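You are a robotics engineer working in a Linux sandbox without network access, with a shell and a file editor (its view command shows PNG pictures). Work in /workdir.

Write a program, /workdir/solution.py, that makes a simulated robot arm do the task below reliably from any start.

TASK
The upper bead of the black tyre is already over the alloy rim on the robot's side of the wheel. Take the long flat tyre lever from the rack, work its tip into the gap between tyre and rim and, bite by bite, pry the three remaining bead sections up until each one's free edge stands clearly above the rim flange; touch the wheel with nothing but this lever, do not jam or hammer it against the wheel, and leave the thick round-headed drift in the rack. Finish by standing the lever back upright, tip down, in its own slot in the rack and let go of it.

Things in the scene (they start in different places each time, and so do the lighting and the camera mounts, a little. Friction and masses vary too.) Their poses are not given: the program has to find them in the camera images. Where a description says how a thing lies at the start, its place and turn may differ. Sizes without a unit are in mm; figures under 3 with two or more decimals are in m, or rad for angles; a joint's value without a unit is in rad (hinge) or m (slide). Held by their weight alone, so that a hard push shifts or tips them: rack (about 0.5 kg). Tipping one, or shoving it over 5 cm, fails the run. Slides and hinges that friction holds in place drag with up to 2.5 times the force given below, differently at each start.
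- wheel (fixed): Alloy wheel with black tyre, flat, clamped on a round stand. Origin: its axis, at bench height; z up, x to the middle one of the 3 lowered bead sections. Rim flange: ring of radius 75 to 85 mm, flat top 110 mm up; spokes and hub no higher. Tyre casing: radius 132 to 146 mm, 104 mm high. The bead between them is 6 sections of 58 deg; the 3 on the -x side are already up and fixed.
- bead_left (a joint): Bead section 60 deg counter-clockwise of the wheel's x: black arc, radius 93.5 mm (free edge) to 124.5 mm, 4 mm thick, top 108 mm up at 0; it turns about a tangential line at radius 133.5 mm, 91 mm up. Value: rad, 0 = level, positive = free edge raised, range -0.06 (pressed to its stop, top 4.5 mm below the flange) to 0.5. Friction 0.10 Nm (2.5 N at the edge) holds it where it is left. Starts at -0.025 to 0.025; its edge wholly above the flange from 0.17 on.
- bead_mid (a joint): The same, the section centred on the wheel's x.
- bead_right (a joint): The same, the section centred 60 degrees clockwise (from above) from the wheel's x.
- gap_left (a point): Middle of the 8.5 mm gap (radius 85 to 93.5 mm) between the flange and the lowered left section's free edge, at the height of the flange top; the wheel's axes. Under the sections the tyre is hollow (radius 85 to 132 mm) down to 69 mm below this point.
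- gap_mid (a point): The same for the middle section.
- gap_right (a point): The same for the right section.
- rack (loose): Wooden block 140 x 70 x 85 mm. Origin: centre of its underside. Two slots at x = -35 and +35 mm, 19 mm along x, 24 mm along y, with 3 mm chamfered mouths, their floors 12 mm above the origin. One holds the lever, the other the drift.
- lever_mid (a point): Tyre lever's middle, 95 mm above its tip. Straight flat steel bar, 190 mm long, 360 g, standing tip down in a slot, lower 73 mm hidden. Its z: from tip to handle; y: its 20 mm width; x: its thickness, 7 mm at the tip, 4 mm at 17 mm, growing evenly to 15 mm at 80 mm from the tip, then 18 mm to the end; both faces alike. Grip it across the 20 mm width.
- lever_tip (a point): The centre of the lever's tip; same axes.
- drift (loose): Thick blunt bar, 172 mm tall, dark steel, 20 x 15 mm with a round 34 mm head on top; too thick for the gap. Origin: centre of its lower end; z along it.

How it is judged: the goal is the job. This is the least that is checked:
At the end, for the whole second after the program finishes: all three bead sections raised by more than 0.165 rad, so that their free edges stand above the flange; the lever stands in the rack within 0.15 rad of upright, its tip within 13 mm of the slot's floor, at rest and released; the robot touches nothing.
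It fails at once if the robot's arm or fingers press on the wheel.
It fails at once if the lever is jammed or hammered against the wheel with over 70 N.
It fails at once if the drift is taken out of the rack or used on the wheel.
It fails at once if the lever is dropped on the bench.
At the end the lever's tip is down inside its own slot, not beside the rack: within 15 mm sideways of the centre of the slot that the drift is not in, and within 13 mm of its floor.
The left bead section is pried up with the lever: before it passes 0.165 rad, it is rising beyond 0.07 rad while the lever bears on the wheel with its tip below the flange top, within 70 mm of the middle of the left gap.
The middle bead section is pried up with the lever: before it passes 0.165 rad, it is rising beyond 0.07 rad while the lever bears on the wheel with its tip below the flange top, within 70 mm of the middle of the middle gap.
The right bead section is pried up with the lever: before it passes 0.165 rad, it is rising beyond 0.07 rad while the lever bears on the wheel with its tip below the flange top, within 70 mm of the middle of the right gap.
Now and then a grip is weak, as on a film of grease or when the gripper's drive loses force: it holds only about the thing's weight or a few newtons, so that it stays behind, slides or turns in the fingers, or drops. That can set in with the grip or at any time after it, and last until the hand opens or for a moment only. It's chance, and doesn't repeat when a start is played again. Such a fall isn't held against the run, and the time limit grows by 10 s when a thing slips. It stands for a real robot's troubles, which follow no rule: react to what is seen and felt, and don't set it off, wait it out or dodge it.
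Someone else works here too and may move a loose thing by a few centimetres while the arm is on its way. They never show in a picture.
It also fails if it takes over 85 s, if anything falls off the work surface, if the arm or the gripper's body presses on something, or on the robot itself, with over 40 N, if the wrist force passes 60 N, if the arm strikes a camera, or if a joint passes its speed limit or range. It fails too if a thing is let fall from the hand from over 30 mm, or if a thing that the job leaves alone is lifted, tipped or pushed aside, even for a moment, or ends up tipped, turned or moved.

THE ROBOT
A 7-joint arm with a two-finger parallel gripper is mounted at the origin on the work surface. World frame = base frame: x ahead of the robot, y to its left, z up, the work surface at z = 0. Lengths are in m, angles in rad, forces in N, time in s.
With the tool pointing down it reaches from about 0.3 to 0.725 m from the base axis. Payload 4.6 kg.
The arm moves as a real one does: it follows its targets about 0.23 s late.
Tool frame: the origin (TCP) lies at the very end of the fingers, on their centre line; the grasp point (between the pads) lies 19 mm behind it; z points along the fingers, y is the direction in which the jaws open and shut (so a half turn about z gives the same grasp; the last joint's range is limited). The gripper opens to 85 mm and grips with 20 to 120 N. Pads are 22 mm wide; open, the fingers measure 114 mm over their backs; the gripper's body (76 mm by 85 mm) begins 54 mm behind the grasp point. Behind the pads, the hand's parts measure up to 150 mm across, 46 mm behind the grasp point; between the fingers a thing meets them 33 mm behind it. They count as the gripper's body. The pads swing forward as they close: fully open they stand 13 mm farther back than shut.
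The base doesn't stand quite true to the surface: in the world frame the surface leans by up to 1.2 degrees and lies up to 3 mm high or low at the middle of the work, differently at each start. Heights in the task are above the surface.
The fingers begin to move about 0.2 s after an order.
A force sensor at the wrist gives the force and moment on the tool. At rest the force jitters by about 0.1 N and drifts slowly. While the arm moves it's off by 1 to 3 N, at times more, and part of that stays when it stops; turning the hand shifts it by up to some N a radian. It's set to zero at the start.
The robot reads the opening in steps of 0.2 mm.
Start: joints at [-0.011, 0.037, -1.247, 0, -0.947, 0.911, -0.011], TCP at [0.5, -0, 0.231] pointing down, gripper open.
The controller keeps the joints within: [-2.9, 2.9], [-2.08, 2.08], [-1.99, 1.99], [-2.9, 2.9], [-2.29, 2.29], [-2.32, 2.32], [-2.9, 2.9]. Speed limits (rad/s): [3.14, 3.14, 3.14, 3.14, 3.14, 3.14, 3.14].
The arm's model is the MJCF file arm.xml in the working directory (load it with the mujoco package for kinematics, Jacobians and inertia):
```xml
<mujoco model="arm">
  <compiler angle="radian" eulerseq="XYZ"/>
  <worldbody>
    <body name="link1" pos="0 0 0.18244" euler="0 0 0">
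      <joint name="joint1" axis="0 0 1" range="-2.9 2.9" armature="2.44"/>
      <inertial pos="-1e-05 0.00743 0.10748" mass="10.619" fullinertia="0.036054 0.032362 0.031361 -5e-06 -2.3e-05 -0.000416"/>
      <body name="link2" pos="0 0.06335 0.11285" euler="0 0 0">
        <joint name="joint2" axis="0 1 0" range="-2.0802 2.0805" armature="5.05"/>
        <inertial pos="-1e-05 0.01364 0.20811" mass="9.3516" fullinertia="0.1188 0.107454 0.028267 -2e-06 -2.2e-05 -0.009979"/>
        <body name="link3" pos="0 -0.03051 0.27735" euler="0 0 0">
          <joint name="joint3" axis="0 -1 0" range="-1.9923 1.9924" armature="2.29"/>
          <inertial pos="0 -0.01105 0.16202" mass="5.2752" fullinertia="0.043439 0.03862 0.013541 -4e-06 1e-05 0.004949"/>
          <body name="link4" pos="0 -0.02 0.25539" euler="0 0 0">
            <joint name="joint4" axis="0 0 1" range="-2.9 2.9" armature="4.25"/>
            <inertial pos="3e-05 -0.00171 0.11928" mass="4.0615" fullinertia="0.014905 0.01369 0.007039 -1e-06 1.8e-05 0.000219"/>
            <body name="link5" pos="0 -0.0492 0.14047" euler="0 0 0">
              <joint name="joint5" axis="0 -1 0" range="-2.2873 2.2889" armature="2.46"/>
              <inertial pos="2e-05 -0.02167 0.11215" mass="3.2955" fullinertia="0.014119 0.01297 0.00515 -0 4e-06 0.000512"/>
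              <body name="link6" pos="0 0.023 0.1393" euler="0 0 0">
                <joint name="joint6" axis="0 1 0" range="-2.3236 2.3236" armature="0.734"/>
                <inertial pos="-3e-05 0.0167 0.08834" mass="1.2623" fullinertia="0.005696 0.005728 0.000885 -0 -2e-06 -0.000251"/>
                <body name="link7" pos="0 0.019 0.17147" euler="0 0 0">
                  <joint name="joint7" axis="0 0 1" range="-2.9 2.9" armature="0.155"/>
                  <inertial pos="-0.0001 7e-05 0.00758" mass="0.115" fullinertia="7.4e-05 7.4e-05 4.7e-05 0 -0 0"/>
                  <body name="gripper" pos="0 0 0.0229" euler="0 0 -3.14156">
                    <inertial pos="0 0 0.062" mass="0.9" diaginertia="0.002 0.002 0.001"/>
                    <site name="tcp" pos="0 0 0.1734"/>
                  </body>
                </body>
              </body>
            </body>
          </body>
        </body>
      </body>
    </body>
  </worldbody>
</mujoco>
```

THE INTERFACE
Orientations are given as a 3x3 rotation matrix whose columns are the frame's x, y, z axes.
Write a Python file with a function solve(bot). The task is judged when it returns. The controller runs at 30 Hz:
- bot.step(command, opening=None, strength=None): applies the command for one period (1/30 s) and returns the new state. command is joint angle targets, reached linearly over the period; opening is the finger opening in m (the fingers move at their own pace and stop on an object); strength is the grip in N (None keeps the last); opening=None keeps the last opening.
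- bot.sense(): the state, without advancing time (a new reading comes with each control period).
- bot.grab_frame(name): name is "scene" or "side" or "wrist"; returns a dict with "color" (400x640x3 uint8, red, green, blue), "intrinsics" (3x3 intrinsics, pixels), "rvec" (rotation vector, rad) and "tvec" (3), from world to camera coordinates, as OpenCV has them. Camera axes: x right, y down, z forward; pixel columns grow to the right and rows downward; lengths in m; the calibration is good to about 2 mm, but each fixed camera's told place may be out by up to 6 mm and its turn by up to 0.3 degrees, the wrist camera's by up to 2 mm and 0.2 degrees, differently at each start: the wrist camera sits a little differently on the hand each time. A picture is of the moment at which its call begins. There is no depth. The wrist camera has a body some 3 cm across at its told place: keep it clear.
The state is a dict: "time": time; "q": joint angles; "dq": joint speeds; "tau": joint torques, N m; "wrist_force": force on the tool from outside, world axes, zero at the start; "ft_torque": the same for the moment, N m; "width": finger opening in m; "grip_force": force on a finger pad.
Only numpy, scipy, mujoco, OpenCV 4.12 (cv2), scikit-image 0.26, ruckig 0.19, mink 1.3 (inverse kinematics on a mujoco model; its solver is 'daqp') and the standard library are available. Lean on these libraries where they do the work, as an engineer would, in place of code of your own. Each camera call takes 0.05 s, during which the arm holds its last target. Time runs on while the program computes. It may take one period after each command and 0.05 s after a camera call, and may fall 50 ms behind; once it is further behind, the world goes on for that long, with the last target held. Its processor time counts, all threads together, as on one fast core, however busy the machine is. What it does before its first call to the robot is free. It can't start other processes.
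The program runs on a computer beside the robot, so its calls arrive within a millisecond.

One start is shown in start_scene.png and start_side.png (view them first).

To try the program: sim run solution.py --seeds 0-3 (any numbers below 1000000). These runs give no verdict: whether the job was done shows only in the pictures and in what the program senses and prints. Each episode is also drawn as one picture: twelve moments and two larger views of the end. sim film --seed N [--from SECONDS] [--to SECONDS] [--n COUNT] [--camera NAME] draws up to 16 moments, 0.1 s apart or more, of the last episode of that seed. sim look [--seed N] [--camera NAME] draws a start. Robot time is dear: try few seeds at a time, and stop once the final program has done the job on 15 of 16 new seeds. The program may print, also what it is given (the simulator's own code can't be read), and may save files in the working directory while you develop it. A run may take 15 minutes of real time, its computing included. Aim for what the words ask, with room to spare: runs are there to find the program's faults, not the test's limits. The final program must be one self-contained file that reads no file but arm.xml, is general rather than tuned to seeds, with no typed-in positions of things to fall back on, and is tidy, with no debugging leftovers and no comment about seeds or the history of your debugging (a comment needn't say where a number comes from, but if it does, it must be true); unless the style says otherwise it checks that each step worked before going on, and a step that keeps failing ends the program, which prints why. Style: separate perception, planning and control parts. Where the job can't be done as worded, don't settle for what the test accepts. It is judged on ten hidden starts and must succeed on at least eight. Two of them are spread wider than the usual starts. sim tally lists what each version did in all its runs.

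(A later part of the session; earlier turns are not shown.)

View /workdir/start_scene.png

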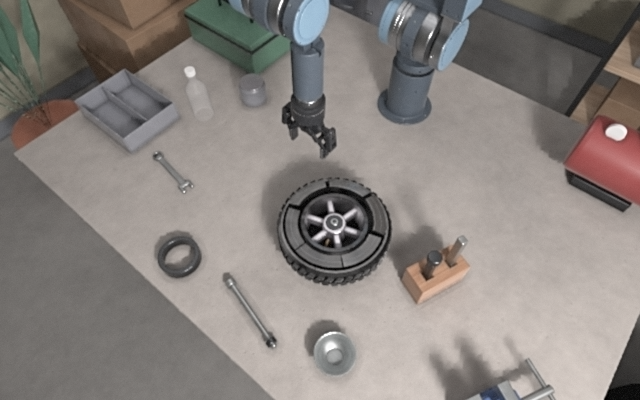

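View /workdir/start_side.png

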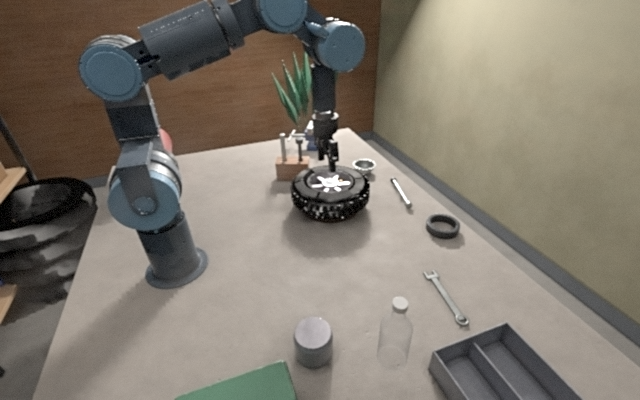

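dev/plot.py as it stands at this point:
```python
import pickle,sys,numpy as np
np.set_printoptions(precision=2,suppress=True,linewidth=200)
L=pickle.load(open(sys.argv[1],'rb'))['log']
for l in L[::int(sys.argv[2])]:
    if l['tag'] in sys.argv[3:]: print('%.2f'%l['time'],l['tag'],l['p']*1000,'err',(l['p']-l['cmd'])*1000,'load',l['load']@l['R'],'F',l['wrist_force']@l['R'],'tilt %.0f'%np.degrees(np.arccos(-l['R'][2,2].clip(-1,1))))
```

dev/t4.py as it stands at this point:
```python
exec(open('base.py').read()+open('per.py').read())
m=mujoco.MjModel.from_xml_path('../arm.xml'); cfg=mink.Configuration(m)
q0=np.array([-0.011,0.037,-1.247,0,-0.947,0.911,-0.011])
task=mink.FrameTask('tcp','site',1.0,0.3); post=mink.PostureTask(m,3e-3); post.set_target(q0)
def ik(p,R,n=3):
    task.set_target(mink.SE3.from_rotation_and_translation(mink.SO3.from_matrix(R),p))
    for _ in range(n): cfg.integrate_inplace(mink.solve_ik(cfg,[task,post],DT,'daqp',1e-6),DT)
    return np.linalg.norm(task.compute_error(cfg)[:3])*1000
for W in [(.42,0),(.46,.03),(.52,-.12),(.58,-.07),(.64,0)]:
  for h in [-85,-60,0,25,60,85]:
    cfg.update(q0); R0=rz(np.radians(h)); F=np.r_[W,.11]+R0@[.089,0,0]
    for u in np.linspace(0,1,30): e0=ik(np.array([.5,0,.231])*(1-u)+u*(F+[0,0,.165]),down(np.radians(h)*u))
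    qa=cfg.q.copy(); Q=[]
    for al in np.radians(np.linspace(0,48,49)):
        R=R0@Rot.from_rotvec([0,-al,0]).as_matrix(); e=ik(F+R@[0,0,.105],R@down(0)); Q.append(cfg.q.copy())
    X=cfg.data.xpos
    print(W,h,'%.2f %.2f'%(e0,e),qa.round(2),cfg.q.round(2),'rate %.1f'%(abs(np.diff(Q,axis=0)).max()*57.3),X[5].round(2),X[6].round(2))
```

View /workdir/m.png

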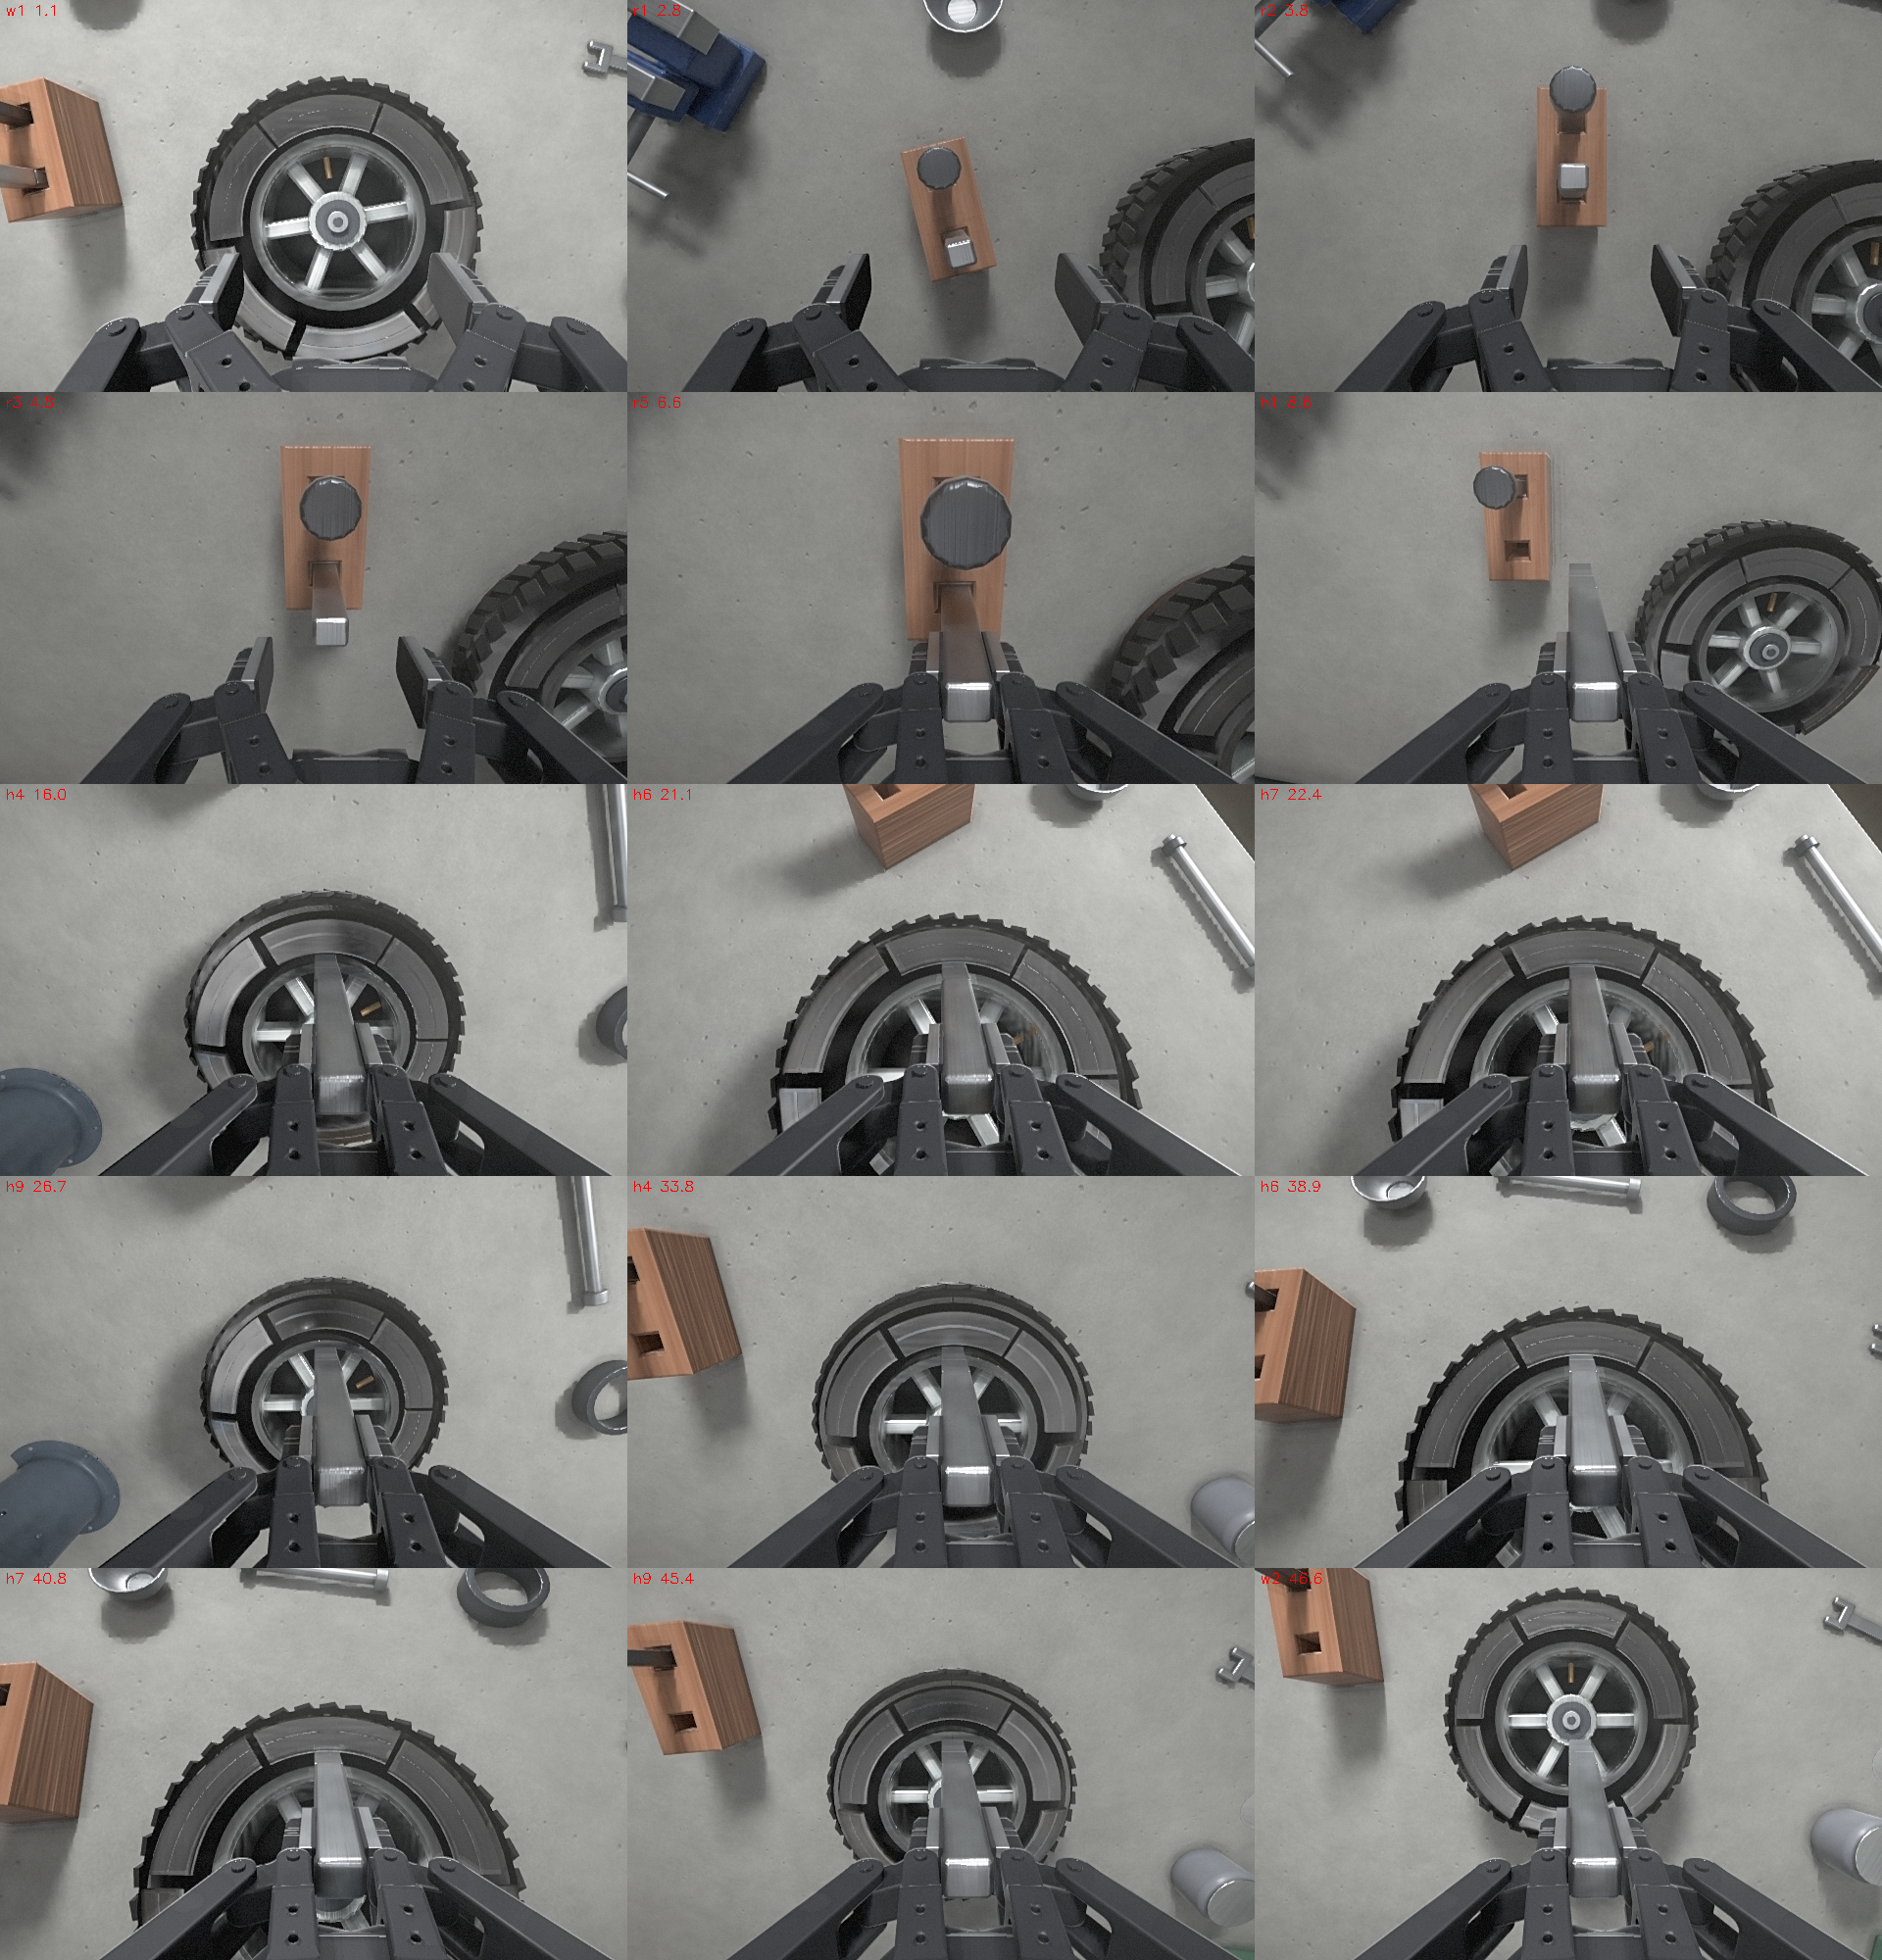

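```bash
cd /workdir/dev; cat > t5.py <<'E'
exec(open('base.py').read()+open('per.py').read())
F=pickle.load(open('p3_0.pkl','rb'))['frames']
ims=[]
for f in F:
    if f['tag'] in('w1','w2','h9'):
        c=Cam(f); W,wy,*q=fit_wheel(c,np.array([.462,.03])); print(f['tag'],W,wy,q)
        th=wy+np.radians(np.linspace(150,-150,1200)); r=np.linspace(.14,.07,210)
        P=W+r[:,None,None]*np.stack([np.cos(th),np.sin(th),0*th],-1)[None]
        uv=c.proj(P).astype(np.float32); ims.append(cv2.remap(c.img,uv[...,0],uv[...,1],cv2.INTER_CUBIC)[...,::-1])
a=np.vstack(ims)
b=np.vstack([cv2.resize(f['color'][150:360,295:395,::-1],None,fx=2,fy=2,interpolation=cv2.INTER_CUBIC) for f in F if f['tag'] in('h1','w2')])
c=np.vstack([cv2.resize(f['color'][150:360,295:395,::-1],None,fx=2,fy=2,interpolation=cv2.INTER_CUBIC) for f in F if f['tag'] in('h8',)])
cv2.imwrite('../m.png',np.hstack([a,b,c]))
E
python t5.py; python plot.py p3_0.pkl 6 hook free | sed -n 8,22p
```

View /workdir/m.png

```text
w1 [0.4621 0.0299 0.111 ] 0.15707963267948966 [np.float64(1.0), np.float32(1.4016728), np.float32(0.8189764)]
h9 [0.4619 0.0276 0.111 ] 0.17453292519943275 [np.float64(0.6666666666666666), np.float32(1.456321), np.float32(0.49762774)]
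h9 [0.4619 0.0297 0.1106] 0.17453292519943275 [np.float64(0.7388888888888889), np.float32(1.6142707), np.float32(0.4805951)]
w2 [0.4622 0.0295 0.1111] 0.1658062789394612 [np.float64(0.9444444444444444), np.float32(1.2046037), np.float32(0.37089157)]
24.08 hook [497.65 121.77 104.56] err [ 0.52  1.4  -2.37] load [-6.67  0.25  0.89] F [-6.1   0.04  5.42] tilt 35
24.28 hook [496.5  118.71 109.61] err [ 0.55  1.4  -2.34] load [-6.73  0.25  0.44] F [-5.65  0.22  4.97] tilt 35
24.48 hook [495.6  116.53 115.36] err [ 0.82  2.27 -1.62] load [-0.41 -0.02 -0.86] F [0.46 0.2  3.67] tilt 35
24.68 hook [494.3  112.99 119.63] err [ 0.28  0.7  -0.58] load [-0.5  -0.01 -1.54] F [ 0.44 -0.08  2.99] tilt 35
24.88 free [493.29 111.28 122.04] err [ 1.13  3.86 -5.62] load [-0.49 -0.   -0.5 ] F [0.07 0.09 4.03] tilt 35
25.08 free [490.28 101.93 136.24] err [ 1.32  2.83 -4.17] load [-0.48  0.01 -1.99] F [1.   0.41 2.55] tilt 35
25.28 free [489.02  98.7  140.88] err [ 0.13 -0.2   0.19] load [-0.51 -0.04 -1.29] F [0.48 0.08 3.24] tilt 35
25.53 free [488.89  98.75 140.89] err [ 0.   -0.15  0.2 ] load [-0.48 -0.   -1.08] F [0.42 0.13 3.45] tilt 35
25.73 free [489.11 100.77 141.73] err [-0.07  1.11 -0.37] load [-0.73 -0.   -1.34] F [-1.36  0.45  3.17] tilt 34
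25.93 free [489.02 103.63 144.74] err [-1.18  1.32 -2.24] load [-0.65 -0.04 -1.4 ] F [0.49 0.07 2.88] tilt 26
26.13 free [489.29 102.69 149.74] err [-2.05 -2.62 -2.76] load [-0.22 -0.04 -0.29] F [ 2.03 -0.5   3.36] tilt 12
26.33 free [495.37 105.11 155.41] err [ 3.56 -1.4   0.68] load [ 0.41  0.32 -0.29] F [5.64 0.95 2.8 ] tilt 2
26.53 free [491.98 107.16 155.28] err [0.15 0.61 0.48] load [-0.05 -0.11  0.6 ] F [ 3.24 -0.48  3.57] tilt 0
26.73 free [491.67 106.76 155.21] err [-0.15  0.2   0.41] load [-0.13 -0.01  0.09] F [ 3.24 -0.15  3.06] tilt 0
40.88 hook [577.72  48.23  70.98] err [ 0.2   0.   -0.18] load [  1.71   0.15 -11.41] F [-0.06 -0.33 -8.49] tilt 35
```

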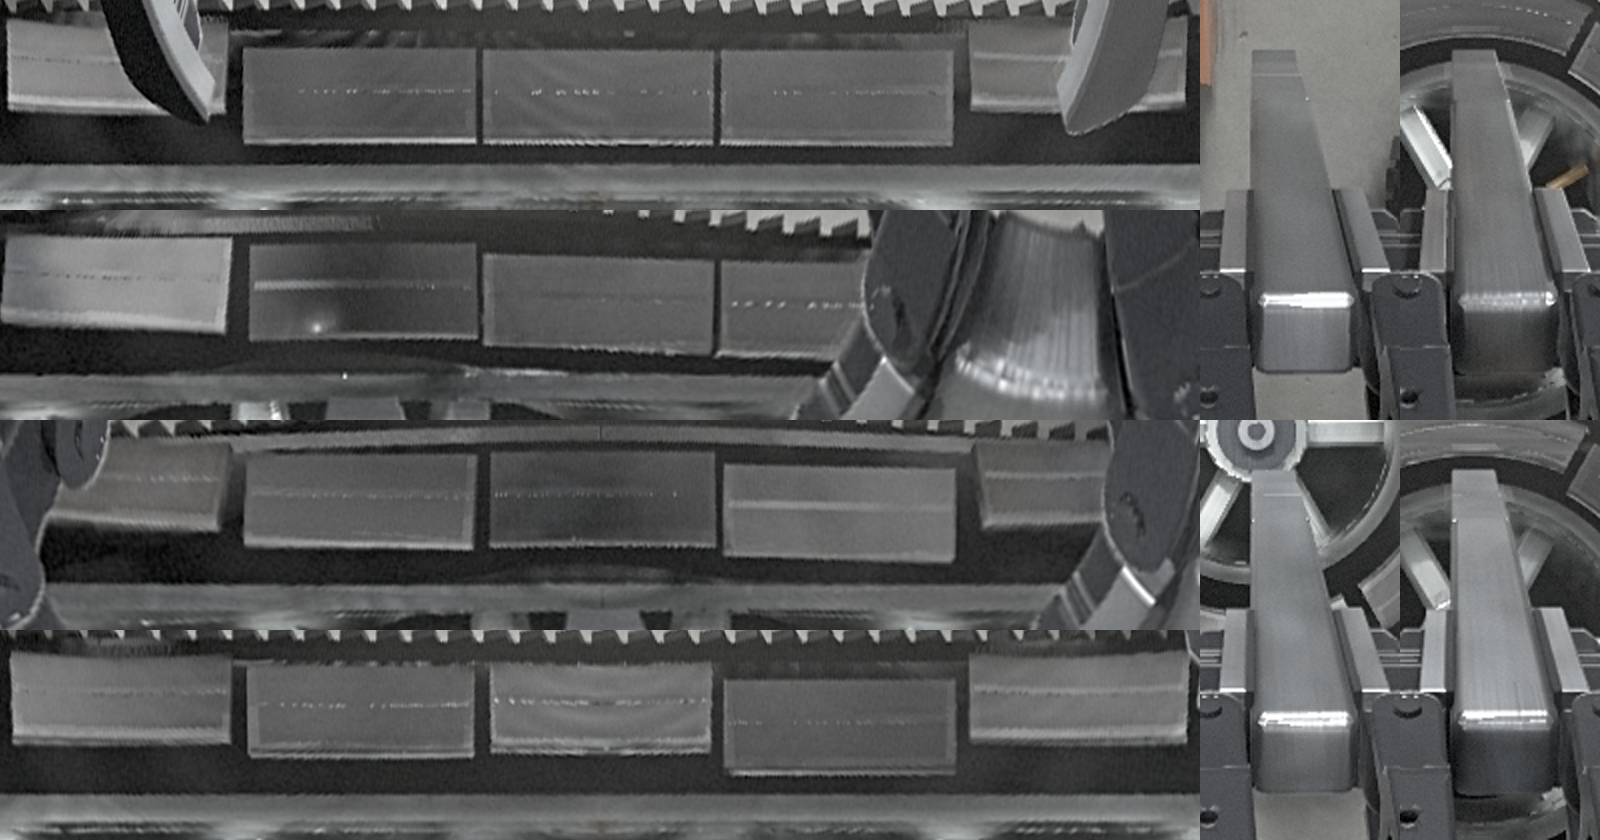

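```bash
cd /workdir/dev; cat > per2.py <<'E'
def bead_angle(cam,W,h):
    ang=np.arange(-.08,.52,.004)[:,None]; ph=np.radians(np.r_[-25:-8:1.,9:26:1.])
    lg=cv2.GaussianBlur(np.log(cam.img.mean(2).astype(np.float32)+10),(0,0),.6)
    def at(r):
        x=r*np.cos(ph)-.1335; z=.013
        P=np.stack([.1335+x*np.cos(ang)+z*np.sin(ang),0*ang+r*np.sin(ph),.091-.11-x*np.sin(ang)+z*np.cos(ang)],-1)
        return samp(lg,cam.proj(W+P@rz(h).T))
    sc=np.clip(at(.0945)-at(.0925),-.5,.5).mean(1); i=sc.argmax(); return ang[i,0],sc[i]
def thick(s): return np.interp(s,[0,.017,.08,.0801],[.007,.004,.015,.018])
PIV=np.array([0,0,-.019])
def inhand(cam,p,R,reach=.166,pitch=0):
    im=cv2.GaussianBlur(cam.img.astype(np.float32),(0,0),.6)
    gx=cv2.Sobel(im,-1,1,0,scale=1/8); gy=cv2.Sobel(im,-1,0,1,scale=1/8)
    def ev(g,c,s,x,y):
        re,pi,yo=[v[:,None] for v in c.T]; a=re-s
        P=np.stack(np.broadcast_arrays(a*np.sin(pi)+x*np.cos(pi),yo+y,a*np.cos(pi)-x*np.sin(pi)),-1)+PIV
        uv=cam.proj(p+P@R.T).astype(np.float32)
        v=np.abs(cv2.remap(g,uv[...,0],uv[...,1],cv2.INTER_LINEAR).mean(1)).mean(1); return v/(v+4)
    ac=np.linspace(-.007,.007,8); al=np.linspace(.003,.035,6)
    def ts(c): return ev(gy,c,0,.0035,ac)+sum(ev(gx,c,al,thick(al)/2,y)-.7*ev(gx,c,-al-.005,.0035,y) for y in(-.0097,.0097))/2
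    def hs(c): return ev(gy,c,.19,-.0085,ac)+.5*ev(gy,c,.1895,.0085,ac)
    grid=lambda *a:np.stack(np.meshgrid(*a),-1).reshape(-1,3)
    y=0
    for span in(.4,.04):
        c=grid(np.arange(.155,.2,.0003),pitch,y); s1=hs(c); reach=c[s1.argmax(),0]
        c=grid(reach,pitch+np.arange(-span,span,span/100),np.arange(-.003,.0031,.0005)); s2=ts(c); _,pitch,y=c[s2.argmax()]
    return np.array([reach*1000,pitch,y*1000,s1.max(),s2.max()])
E
cat > t6.py <<'E'
exec(open('base.py').read()+open('per.py').read()+open('per2.py').read())
for fn,w in(('p2_0.pkl',[.576,0]),('p3_0.pkl',[.462,.03])):
  for f in pickle.load(open(fn,'rb'))['frames']:
    if f['tag'][0] in'wh':
        c=Cam(f); t0=time.time(); r=inhand(c,f['p'],f['R']); t1=time.time()-t0; W,wy,q,*_=fit_wheel(c,np.array(w))
        if f['tag']=='w1': y0=wy
        print(f['tag'],r,'%.3f'%t1,W,'%.2f'%q,np.array([bead_angle(c,W,y0+k*np.pi/3) for k in(1,0,-1)]).T.ravel().round(2))
E
python t6.py
cat > t7.py <<'E'
exec(open('base.py').read()+open('per.py').read())
m=mujoco.MjModel.from_xml_path('../arm.xml'); cfg=mink.Configuration(m)
q0=np.array([-0.011,0.037,-1.247,0,-0.947,0.911,-0.011])
lim=[mink.ConfigurationLimit(m,min_distance_from_limits=.06)]
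for wts in ([1,1,2,1,1,1,.3],[1,1,4,1,1,.5,.3],[1,.5,4,2,1,.3,.3],[1,.5,4,1,1.5,.3,.3]):
 task=mink.FrameTask('tcp','site',1.0,0.3); post=mink.PostureTask(m,1.5e-3*np.array(wts)); post.set_target(q0); print(wts)
 def ik(p,R,n=3):
    task.set_target(mink.SE3.from_rotation_and_translation(mink.SO3.from_matrix(R),p))
    for _ in range(n): cfg.integrate_inplace(mink.solve_ik(cfg,[task,post],DT,'daqp',1e-6,limits=lim),DT)
    return np.linalg.norm(task.compute_error(cfg)[:3])*1000
 for W in [(.42,0),(.46,.03),(.58,-.07),(.62,0)]:
  for h in [0,35]:
    cfg.update(q0); R0=rz(np.radians(h)); F=np.r_[W,.11]+R0@[.089,0,0]
    for u in np.linspace(0,1,30): e0=ik(np.array([.5,0,.231])*(1-u)+u*(F+[0,0,.172]),down(np.radians(h)*u))
    for u in np.linspace(0,1,10): ik(F+[0,0,.172-.06*u],down(np.radians(h)))
    qa=cfg.q.copy(); Q=[]
    for al in np.radians(np.linspace(0,39,40)):
        R=R0@Rot.from_rotvec([0,-al,0]).as_matrix(); e=ik(F+R@[0,0,.112],R@down(0)); Q.append(cfg.q.copy())
    qb=cfg.q.copy()
    for u in np.linspace(0,1,10): e2=ik(F+R@[.01,0,.112+.055*u],R@down(0))
    print(W,h,'%.2f %.2f %.2f'%(e0,e,e2),qb.round(2),cfg.q.round(2),'rate %.1f'%(abs(np.diff(Q,axis=0)).max()*57.3),cfg.data.xpos[6].round(2))
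E
python t7.py
```

```text
w1 [155.       0.2012   3.       0.8026   1.2923] 0.029 [ 0.5762 -0.0027  0.1128] 1.00 [-0.05 -0.03 -0.02  0.5   0.5   0.5 ]
h1 [167.3      0.0152  -0.5      0.9823   1.2836] 0.027 [ 0.5737 -0.0044  0.112 ] 0.69 [0.08 0.07 0.38 0.5  0.48 0.12]
h2 [158.9      0.0296  -1.       0.9174   1.2163] 0.025 [ 0.576  -0.0026  0.1129] 0.62 [-0.01 -0.07 -0.02  0.5   0.46  0.5 ]
h3 [167.6      0.064    1.       1.0207   1.0819] 0.025 [ 0.5762 -0.0026  0.1133] 0.64 [-0.01 -0.06  0.01  0.5   0.43  0.5 ]
h4 [160.4      0.3888   2.5      1.2158   1.452 ] 0.028 [ 0.5762 -0.0026  0.1129] 0.56 [-0.06 -0.04 -0.04  0.5   0.37  0.5 ]
w1 [165.8     -0.0344   2.5      1.3028   1.496 ] 0.029 [0.4621 0.0299 0.111 ] 1.00 [-0.07 -0.06 -0.02  0.5   0.5   0.5 ]
h1 [165.8      0.006   -1.5      1.262    1.4243] 0.032 [0.4604 0.0292 0.1113] 0.55 [ 0.16  0.02 -0.01  0.43  0.5   0.32]
h2 [157.7      0.0192  -1.       0.9738   1.3157] 0.030 [0.462  0.0276 0.1107] 0.62 [-0.08 -0.04  0.    0.5   0.5   0.26]
h3 [164.3      0.0088  -1.       1.2251   1.2041] 0.031 [0.4621 0.0275 0.1109] 0.67 [ 0.07 -0.04 -0.    0.47  0.5   0.25]
h4 [165.8      0.0176  -1.       1.2267   1.4974] 0.032 [0.4621 0.0278 0.111 ] 0.57 [-0.08 -0.04 -0.04  0.5   0.5   0.27]
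h5 [155.      -0.0224   0.5      0.9594   1.253 ] 0.029 [0.4622 0.0276 0.1106] 0.61 [-0.08 -0.04 -0.04  0.5   0.5   0.18]
h6 [168.8      0.236   -2.5      1.2643   1.3789] 0.028 [0.4627 0.0281 0.1115] 0.66 [ 0.03 -0.05  0.22  0.5   0.5   0.08]
h7 [168.5      0.2204  -1.5      1.165    1.2712] 0.029 [0.4628 0.0283 0.1113] 0.57 [ 0.09 -0.01  0.06  0.5   0.48  0.12]
h8 [184.4      0.0064  -0.5      0.8748   1.5654] 0.028 [0.4625 0.0282 0.1112] 0.72 [ 0.18 -0.06  0.    0.5   0.5   0.26]
h9 [165.5      0.0064  -1.       1.2801   1.511 ] 0.028 [0.4619 0.0276 0.111 ] 0.67 [ 0.22 -0.04 -0.04  0.5   0.5   0.24]
h2 [167.3      0.0264  -1.5      1.192    1.2128] 0.032 [0.462  0.0297 0.1107] 0.73 [ 0.17 -0.08 -0.02  0.5   0.5   0.5 ]
h3 [170.       0.318    1.5      1.0017   1.0676] 0.032 [0.462  0.0297 0.1109] 0.62 [ 0.17 -0.08 -0.03  0.5   0.5   0.5 ]
h4 [166.1      0.0172  -1.5      1.2546   1.4048] 0.032 [0.4621 0.0297 0.1108] 0.66 [ 0.17 -0.08 -0.02  0.5   0.5   0.5 ]
h5 [164.6     -0.038   -1.5      1.1057   1.0685] 0.033 [0.4621 0.0296 0.1116] 0.67 [ 0.17 -0.08 -0.04  0.5   0.5   0.5 ]
h6 [165.2     -0.0328   0.       1.2775   1.5443] 0.030 [0.4623 0.03   0.1107] 0.60 [ 0.16  0.04 -0.02  0.5   0.5   0.5 ]
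h7 [169.1      0.2068  -1.5      0.9635   1.3335] 0.027 [0.462  0.0299 0.1117] 0.56 [ 0.16  0.12 -0.02  0.5   0.5   0.44]
h8 [165.5      0.0084  -1.5      1.1382   1.7217] 0.028 [0.462  0.0301 0.1106] 0.77 [ 0.17  0.24 -0.02  0.5   0.48  0.49]
h9 [167.6      0.042   -1.5      1.2057   1.4332] 0.031 [0.4619 0.0297 0.1106] 0.74 [ 0.16  0.24 -0.02  0.5   0.5   0.5 ]
w2 [166.1      0.0036  -1.       1.0965   1.5181] 0.031 [0.4622 0.0295 0.1111] 0.94 [ 0.17  0.22 -0.02  0.5   0.5   0.49]
[1, 1, 2, 1, 1, 1, 0.3]
(0.42, 0) 0 0.00 0.08 0.04 [-0.05 -0.62 -1.93  0.03 -1.94 -0.79 -0.05] [-0.06 -0.86 -1.93  0.04 -1.76 -0.38 -0.05] rate 7.5 [ 0.18 -0.02  0.53]
(0.42, 0) 35 0.00 0.04 0.03 [-0.81 -0.51 -1.93  0.67 -1.67 -0.08 -1.36] [-0.93 -0.6  -1.87  0.7  -1.64  0.14 -1.35] rate 3.5 [ 0.21 -0.15  0.52]
(0.46, 0.03) 0 0.01 0.04 0.03 [ 0.16 -0.6  -1.93 -0.11 -1.65 -0.51  0.17] [ 0.18 -0.79 -1.93 -0.12 -1.55 -0.22  0.17] rate 5.6 [0.22 0.01 0.53]
(0.46, 0.03) 35 0.01 0.03 0.03 [-0.62 -0.5  -1.93  0.64 -1.48 -0.01 -1.21] [-0.72 -0.56 -1.85  0.66 -1.53  0.11 -1.21] rate 2.0 [ 0.26 -0.12  0.52]
(0.58, -0.07) 0 0.05 0.02 0.02 [-0.27 -0.32 -1.78  0.2  -1.18 -0.15 -0.32] [-0.29 -0.43 -1.74  0.2  -1.23 -0.06 -0.31] rate 2.7 [ 0.34 -0.09  0.53]
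(0.58, -0.07) 35 0.04 0.02 0.01 [-0.63 -0.07 -1.61  0.65 -1.1   0.29 -1.29] [-0.69 -0.14 -1.57  0.65 -1.12  0.39 -1.27] rate 2.1 [ 0.38 -0.22  0.52]
(0.62, 0) 0 0.12 0.02 0.02 [-0.02 -0.23 -1.71  0.01 -1.09 -0.11 -0.02] [-0.02 -0.33 -1.68  0.01 -1.14 -0.03 -0.02] rate 3.1 [ 0.38 -0.02  0.53]
(0.62, 0) 35 0.08 0.01 0.01 [-0.43 -0.05 -1.59  0.6  -1.03  0.24 -1.13] [-0.49 -0.12 -1.55  0.61 -1.07  0.33 -1.11] rate 2.5 [ 0.42 -0.15  0.52]
[1, 1, 4, 1, 1, 0.5, 0.3]
(0.42, 0) 0 0.01 0.11 0.08 [-0.04 -0.43 -1.86  0.03 -2.23 -1.19 -0.05] [-0.05 -0.57 -1.79  0.03 -2.23 -0.98 -0.05] rate 3.7 [ 0.18 -0.02  0.53]
(0.42, 0) 35 0.00 0.08 0.07 [-0.74 -0.18 -1.73  0.67 -2.23 -0.78 -1.39] [-0.85 -0.26 -1.64  0.68 -2.23 -0.58 -1.37] rate 2.9 [ 0.21 -0.15  0.52]
(0.46, 0.03) 0 0.01 0.11 0.07 [ 0.15 -0.27 -1.74 -0.11 -2.19 -1.2   0.18] [ 0.17 -0.41 -1.69 -0.11 -2.19 -1.01  0.17] rate 3.9 [0.22 0.01 0.53]
(0.46, 0.03) 35 0.01 0.06 0.05 [-0.56 -0.07 -1.63  0.64 -2.23 -0.9  -1.24] [-0.65 -0.17 -1.56  0.64 -2.23 -0.71 -1.22] rate 3.1 [ 0.26 -0.12  0.52]
(0.58, -0.07) 0 0.14 0.03 0.03 [-0.27  0.02 -1.44  0.2  -1.87 -0.84 -0.32] [-0.3  -0.1  -1.42  0.2  -1.88 -0.71 -0.31] rate 5.8 [ 0.34 -0.09  0.53]
(0.58, -0.07) 35 0.13 0.02 0.02 [-0.65  0.15 -1.35  0.65 -1.6  -0.17 -1.28] [-0.71  0.05 -1.34  0.66 -1.55  0.01 -1.26] rate 2.8 [ 0.38 -0.22  0.52]
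(0.62, 0) 0 18.66 0.02 0.02 [-0.02  0.06 -1.39  0.01 -1.71 -0.69 -0.02] [-0.02 -0.06 -1.38  0.01 -1.72 -0.58 -0.02] rate 29.3 [ 0.38 -0.02  0.53]
(0.62, 0) 35 70.96 0.02 0.02 [-0.45  0.15 -1.34  0.6  -1.51 -0.18 -1.12] [-0.51  0.05 -1.33  0.61 -1.49 -0.04 -1.1 ] rate 32.0 [ 0.42 -0.15  0.52]
[1, 0.5, 4, 2, 1, 0.3, 0.3]
(0.42, 0) 0 0.00 0.08 0.08 [-0.04 -0.43 -1.86  0.03 -2.23 -1.19 -0.05] [-0.05 -0.57 -1.79  0.03 -2.23 -0.98 -0.05] rate 3.9 [ 0.18 -0.02  0.53]
(0.42, 0) 35 0.00 0.08 0.06 [-0.74 -0.18 -1.73  0.67 -2.23 -0.78 -1.39] [-0.85 -0.26 -1.64  0.68 -2.23 -0.58 -1.37] rate 3.2 [ 0.21 -0.15  0.52]
(0.46, 0.03) 0 0.01 0.07 0.07 [ 0.15 -0.26 -1.74 -0.11 -2.23 -1.24  0.18] [ 0.17 -0.39 -1.69 -0.11 -2.23 -1.05  0.17] rate 4.1 [0.22 0.01 0.53]
(0.46, 0.03) 35 0.01 0.06 0.05 [-0.56 -0.07 -1.63  0.64 -2.23 -0.9  -1.24] [-0.65 -0.17 -1.56  0.64 -2.23 -0.71 -1.22] rate 3.4 [ 0.26 -0.12  0.52]
(0.58, -0.07) 0 0.21 0.03 0.03 [-0.27  0.05 -1.41  0.2  -1.93 -0.9  -0.32] [-0.29 -0.08 -1.4   0.2  -1.93 -0.76 -0.31] rate 5.4 [ 0.34 -0.09  0.53]
(0.58, -0.07) 35 0.13 0.02 0.02 [-0.65  0.16 -1.33  0.65 -1.64 -0.2  -1.28] [-0.71  0.06 -1.32  0.66 -1.58 -0.02 -1.26] rate 2.9 [ 0.38 -0.22  0.52]
(0.62, 0) 0 17.82 0.02 0.02 [-0.02  0.08 -1.36  0.01 -1.75 -0.73 -0.02] [-0.02 -0.04 -1.36  0.01 -1.76 -0.62 -0.02] rate 27.4 [ 0.38 -0.02  0.53]
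(0.62, 0) 35 70.91 0.02 0.01 [-0.45  0.17 -1.32  0.6  -1.55 -0.22 -1.12] [-0.51  0.06 -1.32  0.61 -1.51 -0.06 -1.1 ] rate 30.7 [ 0.42 -0.15  0.52]
[1, 0.5, 4, 1, 1.5, 0.3, 0.3]
(0.42, 0) 0 0.01 0.11 0.08 [-0.05 -0.52 -1.89  0.03 -2.09 -0.99 -0.05] [-0.06 -0.67 -1.83  0.04 -2.06 -0.76 -0.05] rate 3.1 [ 0.18 -0.02  0.53]
(0.42, 0) 35 0.01 0.08 0.07 [-0.76 -0.24 -1.76  0.67 -2.11 -0.62 -1.38] [-0.87 -0.33 -1.69  0.68 -2.09 -0.4  -1.37] rate 2.4 [ 0.21 -0.15  0.52]
(0.46, 0.03) 0 0.02 0.08 0.07 [ 0.15 -0.36 -1.78 -0.11 -2.04 -0.99  0.17] [ 0.18 -0.51 -1.74 -0.12 -2.02 -0.78  0.17] rate 3.3 [0.22 0.01 0.53]
(0.46, 0.03) 35 0.02 0.07 0.06 [-0.58 -0.18 -1.69  0.64 -2.04 -0.66 -1.24] [-0.68 -0.28 -1.64  0.65 -2.02 -0.45 -1.22] rate 2.6 [ 0.26 -0.12  0.52]
(0.58, -0.07) 0 0.17 0.04 0.04 [-0.28 -0.05 -1.5   0.2  -1.74 -0.7  -0.32] [-0.3  -0.18 -1.49  0.2  -1.74 -0.56 -0.31] rate 3.6 [ 0.34 -0.09  0.53]
(0.58, -0.07) 35 0.10 0.03 0.02 [-0.65  0.1  -1.4   0.65 -1.51 -0.08 -1.28] [-0.71  0.01 -1.39  0.66 -1.46  0.09 -1.26] rate 2.5 [ 0.38 -0.22  0.52]
(0.62, 0) 0 118.43 0.03 0.03 [-0.02  0.01 -1.44  0.01 -1.61 -0.59 -0.02] [-0.02 -0.12 -1.44  0.01 -1.61 -0.47 -0.02] rate 27.5 [ 0.38 -0.02  0.53]
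(0.62, 0) 35 0.21 0.02 0.02 [-0.45  0.12 -1.38  0.6  -1.44 -0.12 -1.12] [-0.51  0.02 -1.37  0.61 -1.41  0.03 -1.1 ] rate 7.9 [ 0.42 -0.15  0.52]
```

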